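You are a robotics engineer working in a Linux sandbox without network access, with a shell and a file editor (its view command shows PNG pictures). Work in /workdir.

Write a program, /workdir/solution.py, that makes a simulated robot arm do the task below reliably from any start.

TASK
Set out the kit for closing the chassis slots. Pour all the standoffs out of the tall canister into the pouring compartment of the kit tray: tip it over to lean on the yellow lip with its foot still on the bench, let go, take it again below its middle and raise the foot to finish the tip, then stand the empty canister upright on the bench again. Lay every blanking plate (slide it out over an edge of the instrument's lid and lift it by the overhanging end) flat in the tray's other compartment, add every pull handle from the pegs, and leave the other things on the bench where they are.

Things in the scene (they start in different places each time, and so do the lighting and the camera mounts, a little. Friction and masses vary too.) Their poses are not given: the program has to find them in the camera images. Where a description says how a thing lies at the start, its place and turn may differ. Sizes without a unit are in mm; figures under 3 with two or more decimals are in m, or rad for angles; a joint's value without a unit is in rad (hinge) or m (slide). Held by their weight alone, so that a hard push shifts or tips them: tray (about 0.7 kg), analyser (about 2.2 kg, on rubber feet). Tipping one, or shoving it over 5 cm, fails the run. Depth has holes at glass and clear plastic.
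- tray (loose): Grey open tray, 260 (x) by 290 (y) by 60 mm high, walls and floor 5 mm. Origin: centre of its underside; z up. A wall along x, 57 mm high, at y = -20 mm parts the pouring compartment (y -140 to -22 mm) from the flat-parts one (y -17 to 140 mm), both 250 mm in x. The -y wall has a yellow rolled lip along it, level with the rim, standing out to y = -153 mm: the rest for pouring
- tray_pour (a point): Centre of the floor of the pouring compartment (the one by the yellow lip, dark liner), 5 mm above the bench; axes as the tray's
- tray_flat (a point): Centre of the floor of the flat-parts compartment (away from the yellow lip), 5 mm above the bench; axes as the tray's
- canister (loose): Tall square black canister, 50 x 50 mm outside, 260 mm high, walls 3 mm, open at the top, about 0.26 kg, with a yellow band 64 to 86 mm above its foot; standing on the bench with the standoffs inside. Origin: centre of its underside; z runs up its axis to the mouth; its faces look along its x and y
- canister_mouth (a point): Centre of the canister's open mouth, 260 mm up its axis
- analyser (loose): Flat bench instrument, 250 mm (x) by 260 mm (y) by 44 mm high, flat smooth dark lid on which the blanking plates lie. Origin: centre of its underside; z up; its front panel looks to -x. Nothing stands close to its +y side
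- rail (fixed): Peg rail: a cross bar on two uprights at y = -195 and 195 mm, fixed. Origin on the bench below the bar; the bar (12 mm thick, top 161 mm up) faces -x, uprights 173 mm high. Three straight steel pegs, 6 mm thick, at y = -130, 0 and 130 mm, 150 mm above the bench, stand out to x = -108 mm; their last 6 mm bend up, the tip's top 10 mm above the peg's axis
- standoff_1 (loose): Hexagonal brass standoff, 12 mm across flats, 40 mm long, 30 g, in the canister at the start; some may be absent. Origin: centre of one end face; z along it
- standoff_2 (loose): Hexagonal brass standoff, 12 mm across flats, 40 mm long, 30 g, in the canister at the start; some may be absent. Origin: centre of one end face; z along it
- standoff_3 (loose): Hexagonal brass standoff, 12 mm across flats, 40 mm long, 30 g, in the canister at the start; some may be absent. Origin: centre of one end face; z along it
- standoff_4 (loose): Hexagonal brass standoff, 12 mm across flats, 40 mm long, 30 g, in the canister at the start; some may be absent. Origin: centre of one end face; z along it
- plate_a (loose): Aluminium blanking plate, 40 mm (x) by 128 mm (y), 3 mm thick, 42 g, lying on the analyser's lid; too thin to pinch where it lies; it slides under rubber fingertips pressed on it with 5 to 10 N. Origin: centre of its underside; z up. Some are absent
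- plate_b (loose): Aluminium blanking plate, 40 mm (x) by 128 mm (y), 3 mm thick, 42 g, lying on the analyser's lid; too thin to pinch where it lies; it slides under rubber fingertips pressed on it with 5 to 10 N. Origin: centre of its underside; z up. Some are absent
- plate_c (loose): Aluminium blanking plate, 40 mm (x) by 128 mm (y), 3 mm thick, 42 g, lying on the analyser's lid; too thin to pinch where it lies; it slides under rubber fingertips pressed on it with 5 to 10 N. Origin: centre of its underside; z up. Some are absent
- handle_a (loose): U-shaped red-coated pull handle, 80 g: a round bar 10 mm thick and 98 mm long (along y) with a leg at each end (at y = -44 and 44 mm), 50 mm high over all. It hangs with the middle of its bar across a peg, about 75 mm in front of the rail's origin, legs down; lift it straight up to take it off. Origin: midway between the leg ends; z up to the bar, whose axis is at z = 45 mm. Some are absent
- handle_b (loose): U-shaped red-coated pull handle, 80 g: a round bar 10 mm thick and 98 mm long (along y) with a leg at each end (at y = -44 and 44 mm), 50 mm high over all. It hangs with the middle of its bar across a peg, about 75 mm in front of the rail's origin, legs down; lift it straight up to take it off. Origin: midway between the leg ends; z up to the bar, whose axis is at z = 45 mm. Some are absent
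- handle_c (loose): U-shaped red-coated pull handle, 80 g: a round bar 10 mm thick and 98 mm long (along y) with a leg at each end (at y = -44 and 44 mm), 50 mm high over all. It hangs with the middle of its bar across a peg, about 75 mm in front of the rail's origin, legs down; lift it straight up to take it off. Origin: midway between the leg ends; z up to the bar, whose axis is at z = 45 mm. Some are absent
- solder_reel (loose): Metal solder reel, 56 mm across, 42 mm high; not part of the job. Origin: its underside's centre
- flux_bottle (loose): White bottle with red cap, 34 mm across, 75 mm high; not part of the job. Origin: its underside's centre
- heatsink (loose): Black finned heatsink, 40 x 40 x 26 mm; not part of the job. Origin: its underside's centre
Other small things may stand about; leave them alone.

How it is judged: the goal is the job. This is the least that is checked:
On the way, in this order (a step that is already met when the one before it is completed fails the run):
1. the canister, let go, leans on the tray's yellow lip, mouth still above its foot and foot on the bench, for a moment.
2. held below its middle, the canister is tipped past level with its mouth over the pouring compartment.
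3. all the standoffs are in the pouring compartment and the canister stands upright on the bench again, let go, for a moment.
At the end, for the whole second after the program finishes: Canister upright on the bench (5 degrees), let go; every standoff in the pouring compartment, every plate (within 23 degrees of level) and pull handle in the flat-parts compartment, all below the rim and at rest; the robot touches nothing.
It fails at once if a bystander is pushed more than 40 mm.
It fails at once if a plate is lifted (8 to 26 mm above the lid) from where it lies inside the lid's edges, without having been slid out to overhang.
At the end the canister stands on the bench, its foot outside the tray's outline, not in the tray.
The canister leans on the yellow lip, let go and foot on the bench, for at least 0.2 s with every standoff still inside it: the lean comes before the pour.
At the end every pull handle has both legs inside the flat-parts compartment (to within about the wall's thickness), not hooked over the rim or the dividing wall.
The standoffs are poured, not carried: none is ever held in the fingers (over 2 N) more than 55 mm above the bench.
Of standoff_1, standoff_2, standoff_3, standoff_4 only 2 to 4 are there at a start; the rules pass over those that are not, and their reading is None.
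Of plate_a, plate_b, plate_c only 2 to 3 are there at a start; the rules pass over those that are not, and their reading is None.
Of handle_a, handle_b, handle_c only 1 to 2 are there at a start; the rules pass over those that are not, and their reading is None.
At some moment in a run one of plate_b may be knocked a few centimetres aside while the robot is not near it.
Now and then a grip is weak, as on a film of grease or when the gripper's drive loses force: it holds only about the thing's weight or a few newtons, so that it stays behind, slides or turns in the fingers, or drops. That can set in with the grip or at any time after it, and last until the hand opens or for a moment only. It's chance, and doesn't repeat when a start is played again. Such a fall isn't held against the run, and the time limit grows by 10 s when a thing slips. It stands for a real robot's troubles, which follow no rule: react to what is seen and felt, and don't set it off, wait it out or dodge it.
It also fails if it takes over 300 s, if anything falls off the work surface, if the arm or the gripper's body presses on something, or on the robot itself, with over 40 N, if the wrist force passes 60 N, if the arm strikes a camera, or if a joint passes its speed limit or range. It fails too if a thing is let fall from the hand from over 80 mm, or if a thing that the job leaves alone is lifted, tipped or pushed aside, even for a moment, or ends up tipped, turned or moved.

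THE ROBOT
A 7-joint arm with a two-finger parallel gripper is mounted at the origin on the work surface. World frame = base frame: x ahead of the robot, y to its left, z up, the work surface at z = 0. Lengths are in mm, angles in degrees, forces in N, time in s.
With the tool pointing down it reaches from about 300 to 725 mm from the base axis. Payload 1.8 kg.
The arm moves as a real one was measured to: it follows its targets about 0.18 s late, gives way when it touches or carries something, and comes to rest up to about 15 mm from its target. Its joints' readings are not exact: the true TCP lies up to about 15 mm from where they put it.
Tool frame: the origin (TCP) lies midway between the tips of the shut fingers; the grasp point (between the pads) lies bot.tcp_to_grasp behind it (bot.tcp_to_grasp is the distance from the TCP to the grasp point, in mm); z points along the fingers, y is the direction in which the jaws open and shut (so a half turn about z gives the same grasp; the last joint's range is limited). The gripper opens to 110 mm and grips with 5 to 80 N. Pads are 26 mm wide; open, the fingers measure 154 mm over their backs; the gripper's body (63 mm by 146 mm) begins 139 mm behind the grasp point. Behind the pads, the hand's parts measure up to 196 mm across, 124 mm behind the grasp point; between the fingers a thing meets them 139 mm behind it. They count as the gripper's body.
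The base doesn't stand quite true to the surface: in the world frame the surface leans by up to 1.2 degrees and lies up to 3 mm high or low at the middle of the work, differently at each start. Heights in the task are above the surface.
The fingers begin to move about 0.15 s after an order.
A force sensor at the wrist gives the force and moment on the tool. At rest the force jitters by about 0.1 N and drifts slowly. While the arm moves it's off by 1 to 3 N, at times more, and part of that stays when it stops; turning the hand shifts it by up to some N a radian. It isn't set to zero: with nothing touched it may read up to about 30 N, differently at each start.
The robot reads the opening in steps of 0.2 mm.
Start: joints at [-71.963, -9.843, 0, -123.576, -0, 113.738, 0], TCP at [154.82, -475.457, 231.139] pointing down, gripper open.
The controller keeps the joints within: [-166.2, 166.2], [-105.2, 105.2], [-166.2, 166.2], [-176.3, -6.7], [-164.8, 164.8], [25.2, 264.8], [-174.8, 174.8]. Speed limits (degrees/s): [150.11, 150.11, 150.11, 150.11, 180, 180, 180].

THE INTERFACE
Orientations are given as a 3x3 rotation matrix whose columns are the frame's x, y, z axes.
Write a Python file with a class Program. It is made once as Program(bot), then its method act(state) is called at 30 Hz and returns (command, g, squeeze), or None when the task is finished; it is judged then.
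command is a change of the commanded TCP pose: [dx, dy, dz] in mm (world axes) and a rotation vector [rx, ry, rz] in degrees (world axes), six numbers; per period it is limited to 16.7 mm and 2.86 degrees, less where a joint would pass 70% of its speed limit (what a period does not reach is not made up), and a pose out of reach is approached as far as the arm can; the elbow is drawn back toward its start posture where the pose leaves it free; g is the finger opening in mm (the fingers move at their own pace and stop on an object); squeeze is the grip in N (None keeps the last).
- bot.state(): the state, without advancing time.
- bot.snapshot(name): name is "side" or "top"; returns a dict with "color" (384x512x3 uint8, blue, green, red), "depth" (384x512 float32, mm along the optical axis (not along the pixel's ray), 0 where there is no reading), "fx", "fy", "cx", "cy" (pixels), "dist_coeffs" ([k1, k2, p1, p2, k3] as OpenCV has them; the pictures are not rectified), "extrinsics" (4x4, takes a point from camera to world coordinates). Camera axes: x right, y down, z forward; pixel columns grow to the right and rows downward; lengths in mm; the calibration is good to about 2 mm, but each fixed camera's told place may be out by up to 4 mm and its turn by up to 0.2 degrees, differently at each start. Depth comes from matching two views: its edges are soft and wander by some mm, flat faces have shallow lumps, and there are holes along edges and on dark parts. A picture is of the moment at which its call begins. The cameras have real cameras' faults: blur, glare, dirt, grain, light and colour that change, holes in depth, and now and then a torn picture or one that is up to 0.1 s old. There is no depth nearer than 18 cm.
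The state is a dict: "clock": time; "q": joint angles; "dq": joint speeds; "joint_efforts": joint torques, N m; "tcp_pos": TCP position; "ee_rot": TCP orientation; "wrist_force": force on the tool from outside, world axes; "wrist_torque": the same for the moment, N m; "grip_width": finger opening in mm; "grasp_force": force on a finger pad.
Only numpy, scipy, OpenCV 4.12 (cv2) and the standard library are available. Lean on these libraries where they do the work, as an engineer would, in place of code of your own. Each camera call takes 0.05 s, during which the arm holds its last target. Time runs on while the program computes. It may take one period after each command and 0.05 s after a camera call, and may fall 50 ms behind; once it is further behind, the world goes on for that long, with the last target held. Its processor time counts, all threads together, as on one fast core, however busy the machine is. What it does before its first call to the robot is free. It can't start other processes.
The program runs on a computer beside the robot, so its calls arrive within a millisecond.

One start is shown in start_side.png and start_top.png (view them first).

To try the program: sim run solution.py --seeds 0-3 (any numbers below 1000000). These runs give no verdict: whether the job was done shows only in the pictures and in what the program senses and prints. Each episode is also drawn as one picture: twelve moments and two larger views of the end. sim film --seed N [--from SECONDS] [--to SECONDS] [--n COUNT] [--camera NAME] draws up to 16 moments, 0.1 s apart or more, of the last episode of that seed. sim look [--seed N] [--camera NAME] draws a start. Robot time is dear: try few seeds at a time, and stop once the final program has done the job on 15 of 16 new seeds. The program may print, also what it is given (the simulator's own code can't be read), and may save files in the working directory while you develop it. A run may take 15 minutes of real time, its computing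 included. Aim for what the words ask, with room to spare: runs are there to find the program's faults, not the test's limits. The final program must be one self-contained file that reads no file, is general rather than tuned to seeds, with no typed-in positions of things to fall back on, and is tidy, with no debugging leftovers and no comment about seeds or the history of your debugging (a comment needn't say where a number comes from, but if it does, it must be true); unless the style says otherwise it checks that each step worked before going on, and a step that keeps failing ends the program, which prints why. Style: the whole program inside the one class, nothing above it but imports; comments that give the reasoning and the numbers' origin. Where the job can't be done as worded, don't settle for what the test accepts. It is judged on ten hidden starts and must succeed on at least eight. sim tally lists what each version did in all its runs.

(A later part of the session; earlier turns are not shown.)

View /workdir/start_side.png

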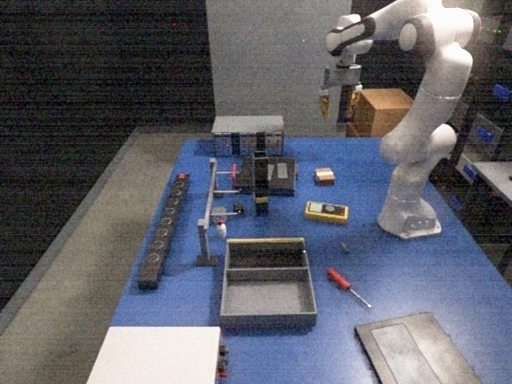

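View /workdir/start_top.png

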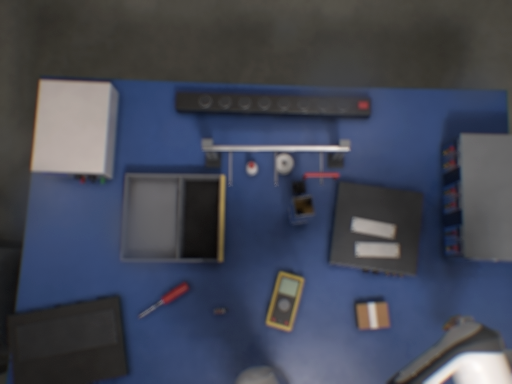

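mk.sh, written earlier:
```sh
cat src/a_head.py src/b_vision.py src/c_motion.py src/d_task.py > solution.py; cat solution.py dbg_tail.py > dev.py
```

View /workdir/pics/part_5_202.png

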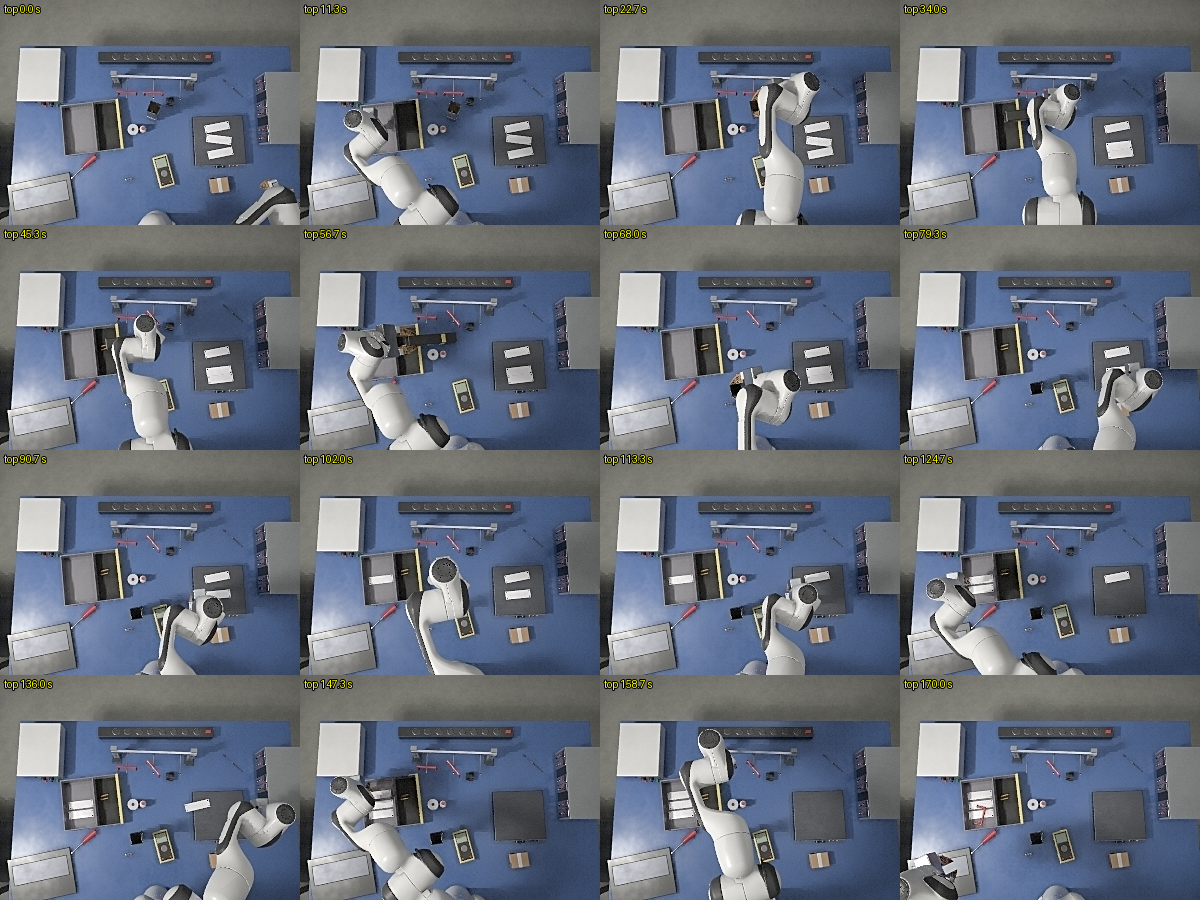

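```bash
cd /workdir; sim film --seed 202 --from 30 --to 52 --n 12 --camera side; cat mk.sh; cat dbg_tail.py; cat rp.py; cat injA.py
```

View /workdir/pics/film_45_200.png

View /workdir/pics/film_45_201.png

View /workdir/pics/film_42_5.png

```text
picture: /workdir/pics/part_6_202.png
cat src/a_head.py src/b_vision.py src/c_motion.py src/d_task.py > solution.py; cat solution.py dbg_tail.py > dev.py


import os, pickle, random, time
Base = Program
class Program(Base):
    def __init__(s, bot):
        s.log=[]; s.nv=0; s.tag=None; s.tc=0; s.t0=time.time()
        super().__init__(bot)
    def capture(s,name,frames=3):
        t=time.time(); v=super().capture(name,frames); s.tc+=time.time()-t
        if s.tag is None:
            s.tag='runs/r%05d'%(int(abs(v.told[0,3]*977+v.told[1,3]*131))%100000); os.makedirs(s.tag,exist_ok=True); print('TAG',s.tag)
            for f in os.listdir(s.tag): os.remove(s.tag+'/'+f)
        st={k:x for k,x in s.__dict__.items() if k in('level','bench_z','camera_shift','tray','lid','rail','hanging','canister','hung_at_start','plate_contrast','hand_pos')}
        pickle.dump((s.state['clock'],v,st),open(f'{s.tag}/v{s.nv:02d}_{name}.pk','wb')); s.nv+=1
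        return v
    def act(s,st):
        try: r=super().act(st)
        except Exception:
            pickle.dump(s.log,open(s.tag+'/log.pk','wb')); raise
        s.log.append((st['clock'],*s.pos,*s.hand_pos,*s.force(),st['grip_width'],st['grasp_force'],*s.rotvec(s.hand_rot@s.recent[0][1].T),*(s.hand_pos-s.recent[0][0]),*st['q']))
        if r is None or len(s.log)%600==0: pickle.dump(s.log,open(s.tag+'/log.pk','wb'))
        return r
    def show(s,n,o):
        f=lambda o:'('+' '.join(f'{k}={np.round(np.asarray(v,float),1) if k!="score" else round(v,2)}' for k,v in vars(o).items() if k not in('rot','heights'))+')'
        s.say('    '+n+' '+('None' if o is None else ' '.join(map(f,o)) if isinstance(o,list) else f(o))); return o
    def find_plates(s,*a): return s.show('plates',super().find_plates(*a))
    def find_tilted_canister(s,*a): return s.show('tilted',super().find_tilted_canister(*a))
    def find_upright_canister(s,*a):
        r=super().find_upright_canister(*a); return r and s.show('upright',r)
    def find_hanging_handles(s,*a): return s.show('handles',super().find_hanging_handles(*a))
    def choose_parking(s):
        super().choose_parking(); s.say(f'    tray {s.tray.pos.round()} {s.tray.yaw:.0f} lid {s.lid.pos.round()} {s.lid.yaw:.0f} park {s.parking} lane {s.lane_x,s.lane_distance,s.low_station}')
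    def say(s,t): super().say(t+('' if t[0]==' ' else f'   [wall {time.time()-s.t0:.0f}, cam {s.tc:.0f}]'))
    def grip(s,w,q):
        yield from super().grip(w,q); s.say(f"    grip {s.state['grip_width']:.1f} force {s.state['grasp_force']:.0f} z {s.hand_pos[2]:.0f}")
    def touch_down(s,*a,**k):
        r=yield from super().touch_down(*a,**k); s.say(f"    touch z {s.hand_pos[2]:.1f}"); return r
    def find_stray_plate(s,*a): return s.show('strayplate',super().find_stray_plate(*a))
    def find_stray_handle(s,*a): return s.show('strayhandle',super().find_stray_handle(*a))
    def job(s):
        yield from super().job()
        L=np.array(s.log); print('maxerr',np.linalg.norm(L[:,15:18],axis=1).max().round(),'q',L[:,18:].min(0).round(),L[:,18:].max(0).round())
    def find_droop(s,*a):
        r=super().find_droop(*a); s.say(f'    droop {r}'); return r
    def grasp_station(s,p):
        r=super().grasp_station(p)
        if r: s.say(f'    inset {s.inset(p):.0f} station {r:.0f}')
        return r
import numpy as np,cv2,pickle,glob,sys
from solution import Program
from plot import plot
st0=pickle.load(open('data/c0.pkl','rb'))['state']
class Bot:
    tcp_to_grasp=18.9
    def state(s): return st0
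def views(tag):
    return [pickle.load(open(f,'rb')) for f in sorted(glob.glob(f'runs/{tag}/v*.pk'))]
def prog(V,i):
    p=Program(Bot()); p.__dict__.update(V[i][2])
    for t,v,_ in V[:2]:
        px=np.indices(v.depth.shape,float)[::-1].reshape(2,-1).T.copy()
        p.rays[v.name]=cv2.convertPointsToHomogeneous(cv2.undistortPoints(px[:,None],v.matrix,v.dist)).reshape(384,512,3)
    p.first_view=V[0][1]; c=p.find_upright_canister(V[0][1],V[1][1]); p.map_clutter(V[0][1],c)
    return p
def lg(tag,a=0,b=999):
    L=np.array(pickle.load(open(f'runs/{tag}/log.pk','rb'))); L=L[(L[:,0]>a)&(L[:,0]<b)]
    plot(L[:,0],[('pos',L[:,4:7]),('err',L[:,15:18]),('rot err',L[:,12:15]),('F',L[:,7:10]),('grip',L[:,10:12])],'v/p.png',H=170); return L
def sheet(tag,I=None,k=1.3,nc=4):
    V=views(tag); ims=[]
    for i,(t,v,_) in enumerate(V):
        if (I is None and (i<8 or v.name=='side')) or (I is not None and i not in I): continue
        im=v.colour.clip(0,255).astype(np.uint8); im=im[115:335,80:460] if v.name=='top' else im[130:350,80:460]
        im=cv2.resize(im,None,fx=k,fy=k,interpolation=cv2.INTER_CUBIC); cv2.putText(im,f'{i} {t:.1f}',(2,16),0,.6,(0,255,255),2); ims.append(im)
    while len(ims)%nc: ims.append(ims[0]*0)
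    cv2.imwrite('v/f.png',np.vstack([np.hstack(ims[i:i+nc]) for i in range(0,len(ims),nc)]))

Dev = Program
class Program(Dev):
    n=0; d=None
    def canister_step(s):
        return True
        yield
    handle_step=canister_step
    def grip(s,w,q):
        yield from super().grip(w,q); s.n+=1; s.d=None
    def act(s,st):
        r=super().act(st)
        if r is None: return r
        c,g,q=r
        if s.held_width==40 and s.hand_pos[1]>150 and s.d is None: s.d=st['clock']
        if s.d and s.n<4 and st['clock']-s.d<(.2,.3,.45)[s.n-1]: g=39.6
        return c,g,q
```

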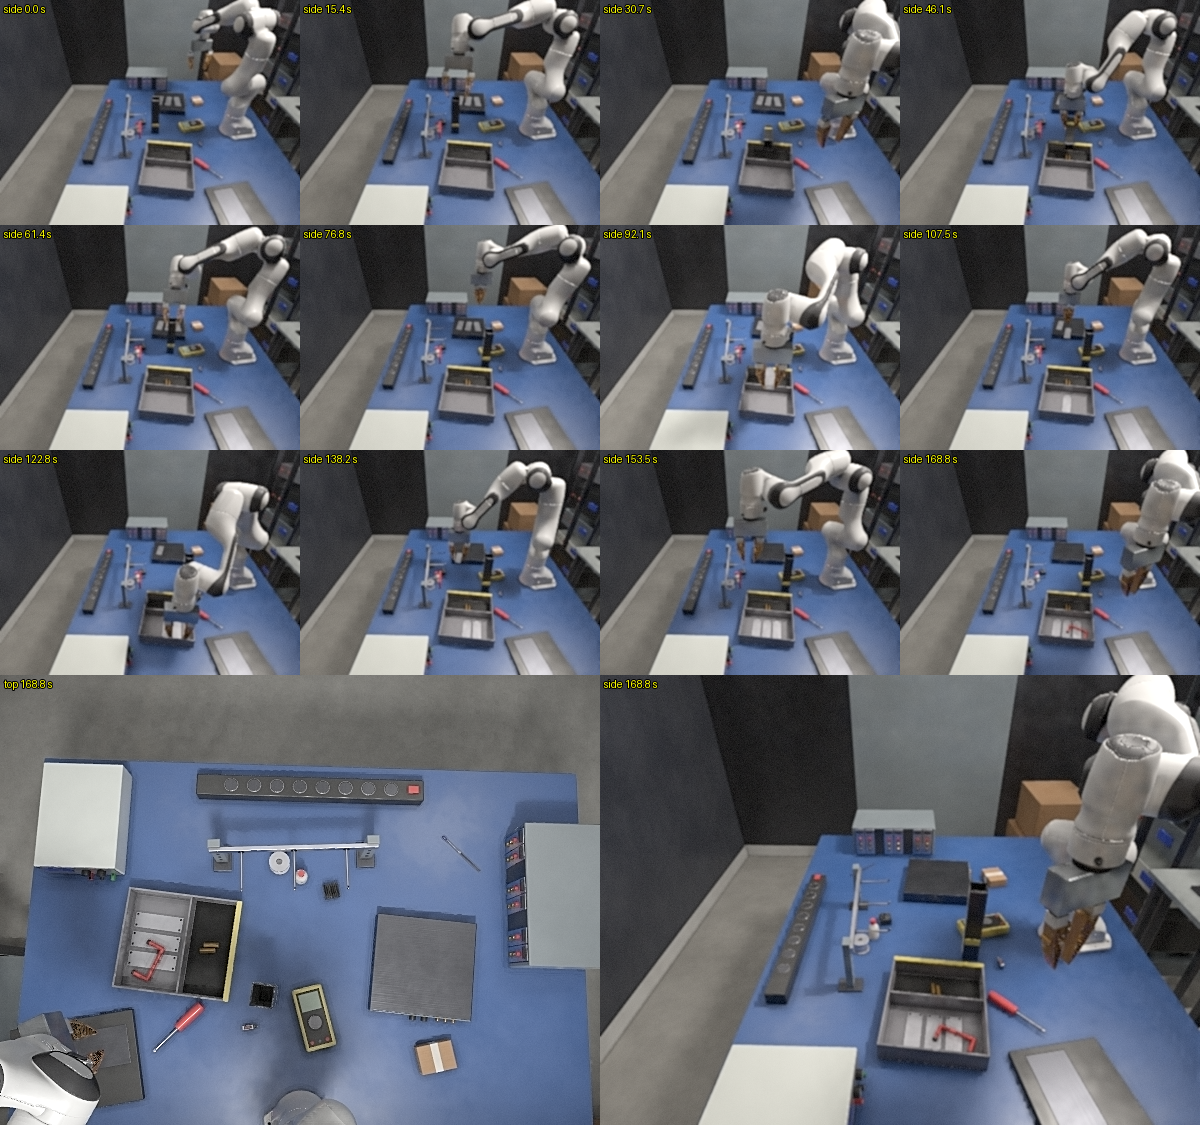

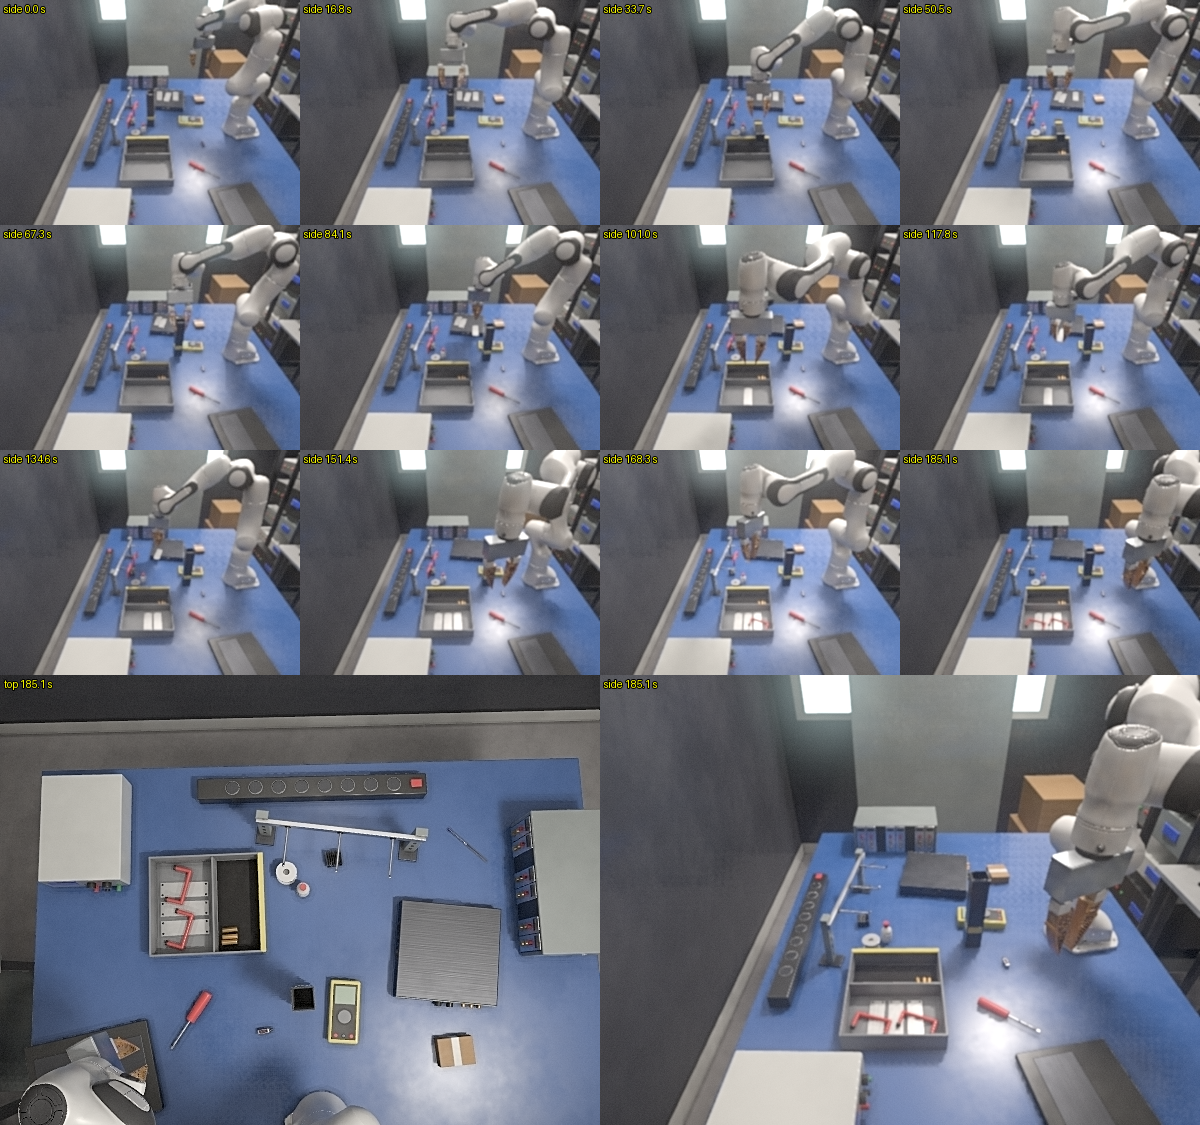

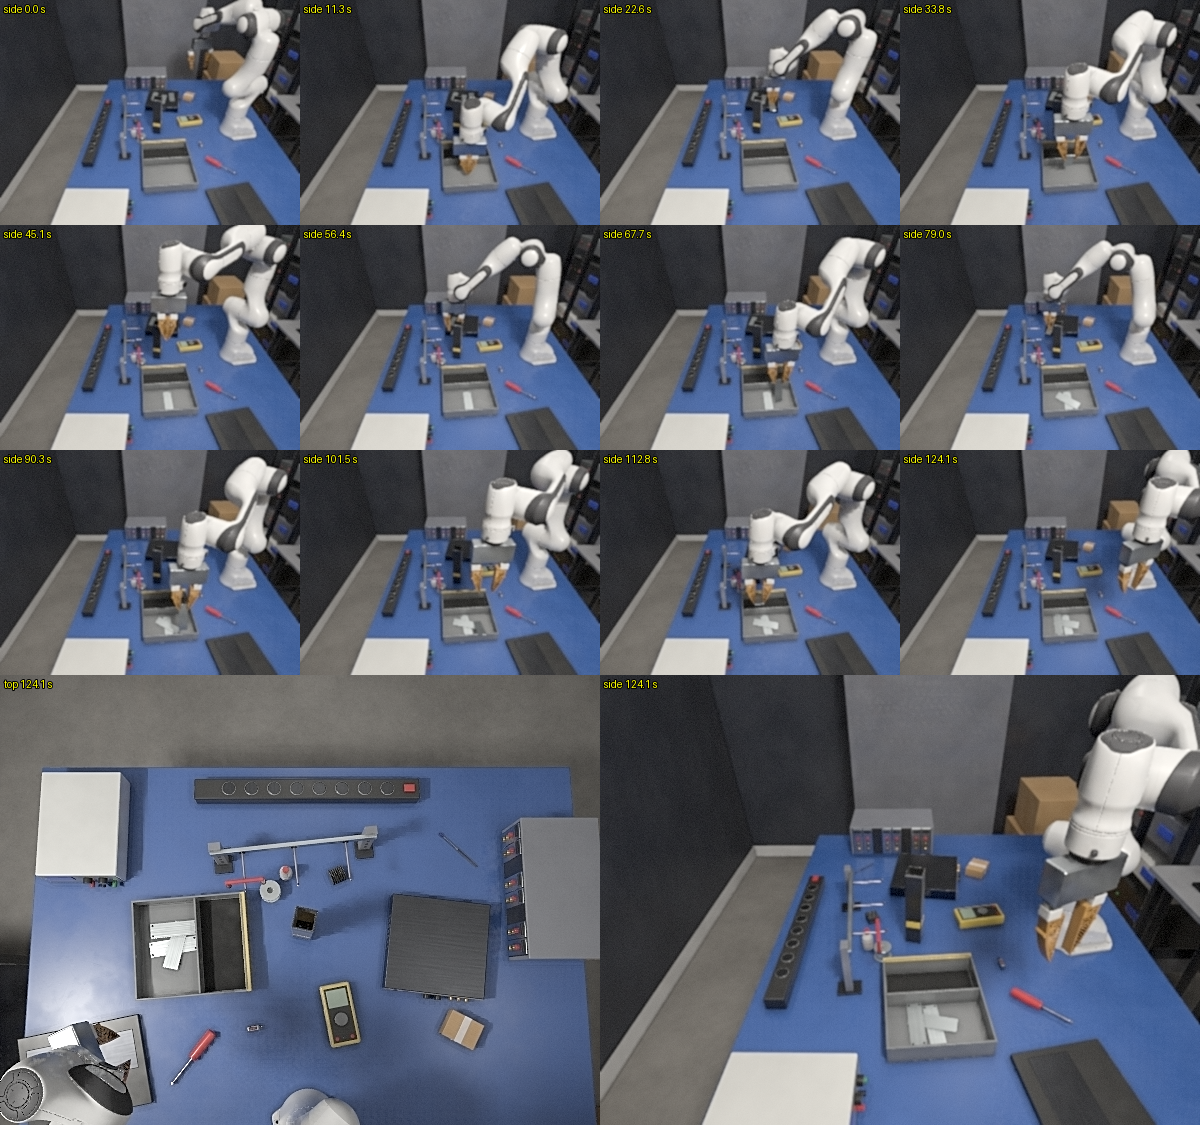

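View /workdir/pics/part_6_202.png

```bash
cd /workdir; sim film --seed 202 --from 32 --to 43 --n 12 --camera top; cat tv.py; ls data runs
```

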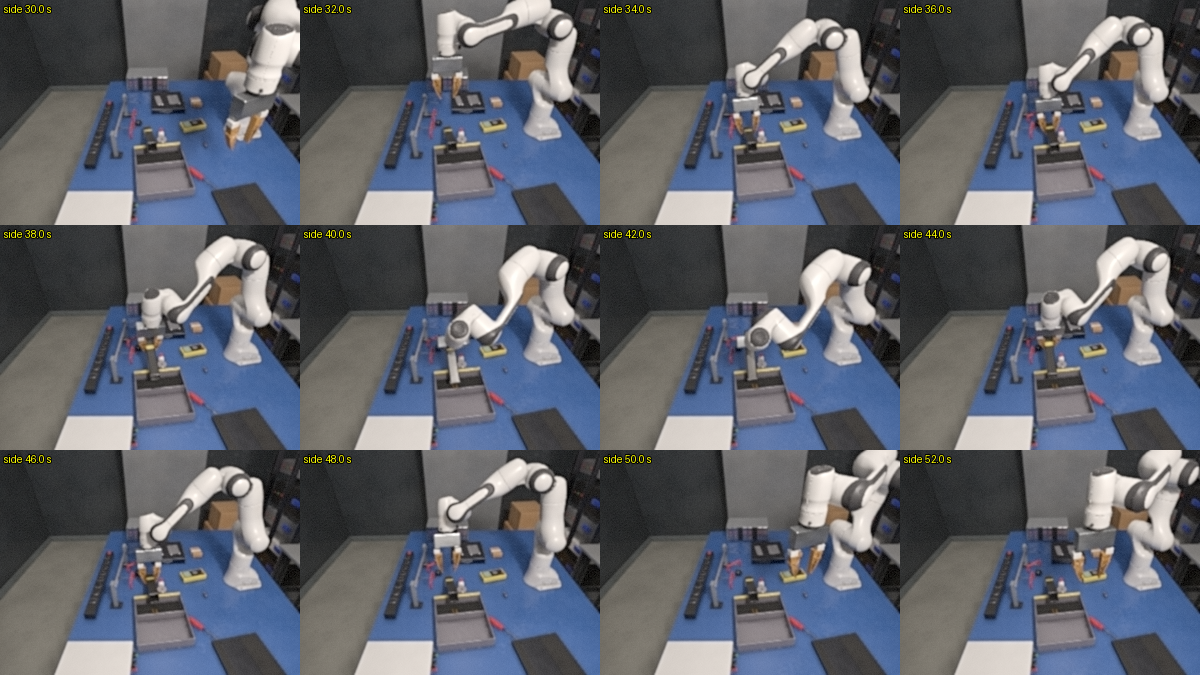

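```text
picture: /workdir/pics/part_7_202.png
import numpy as np,cv2,pickle,time,itertools
from solution import Program
st0=pickle.load(open('data/c0.pkl','rb'))['state']
class Bot:
    tcp_to_grasp=18.9
    def __init__(s,sc): s.c={k:itertools.cycle(v) for k,v in sc.items()}
    def snapshot(s,n): return next(s.c[n])
    def state(s): return st0
class P(Program):
    def calibrate(s): return; yield
    def travel(s,*a): return; yield
    def touch_down(s,*a): return; yield
    def say(s,t): s.txt=getattr(s,'txt','')+t+'; '
ims=[]
for i,sc in enumerate(pickle.load(open('scenes.pk','rb'))):
    p=P(Bot(sc)); t=time.process_time(); list(p.survey()); t=time.process_time()-t
    top=p.first_view; PL=p.find_plates(top); C=p.canister;H=p.hanging
    edge,sl=p.lean_pose(p.lane_x,p.lane_distance); goal=edge-p.tray.rot@[0,25,0]; obs=p.obstacles()
    via,cl=p.route(C.pos,goal,obs,60); via2,cl2=p.route(goal,p.parking,obs,60)
    print(i,f'{t:.1f}s',p.txt,(p.lane_distance,p.low_station),'C',C.pos.round(),round(C.yaw),'clr',round(cl),round(cl2),'H',[round(h.score,2) for h in H],'P',[round(h.score,2) for h in PL])
    k=2; im=cv2.resize(top.colour,None,fx=k,fy=k,interpolation=cv2.INTER_CUBIC).clip(0,255).astype(np.uint8)
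    def line(P,c=(0,255,0),cl=True): cv2.polylines(im,[((p.project(top,P)+.5)*k*8-4).astype(np.int32)],cl,c,1,cv2.LINE_AA,3)
    def box(o,x,y,a,b,z,c=(0,255,0)): line([p.on(o,x+sa*a/2,y+sb*b/2,z) for sa,sb in((1,1),(1,-1),(-1,-1),(-1,1))],c)
    box(p.tray,0,0,260,290,60); box(p.tray,0,-20,260,5,57); box(p.lid,0,0,250,260,44); box(p.rail,0,0,12,390,161); box(C,0,0,50,50,260)
    box(p.tray,p.lane_x,-153-(p.lane_distance+50)/2,50,p.lane_distance+50,0,(255,0,255)); line([C.pos,np.r_[via,0],goal,np.r_[via2,0],p.parking],(0,255,255),False)
    for u in p.project(top,p.clutter[::3]*[1,1,0]): cv2.circle(im,tuple(((u+.5)*k).astype(int).tolist()),0,(0,0,255))
    for y in(-130,0,130): box(p.rail,-54,y,108,6,150)
    for h in H: box(h,0,0,10,98,158)
    for h in PL: box(h,0,0,40,128,47)
    ims.append(im[250:650,180:860])
cv2.imwrite('v/f.png',np.vstack([np.hstack([ims[j] for j in I]) for I in((4,6,7),(8,11,13))]))
data:
c0.pkl
c1.pkl
c2.pkl
c3.pkl
c4.pkl
c5.pkl
c6.pkl
c7.pkl
c8.pkl
c9.pkl
e10.pkl
e11.pkl
e12.pkl
e13.pkl
e14.pkl
e17.pkl
e18.pkl
e19.pkl
e20.pkl
fing.pk
id.npz

runs:
r14198
r41192
r41424
r41672
r44984
r46324
r61021
r69620
r71338
r71732
r76157
r76675
r77343
r77722
```

View /workdir/pics/part_7_202.png

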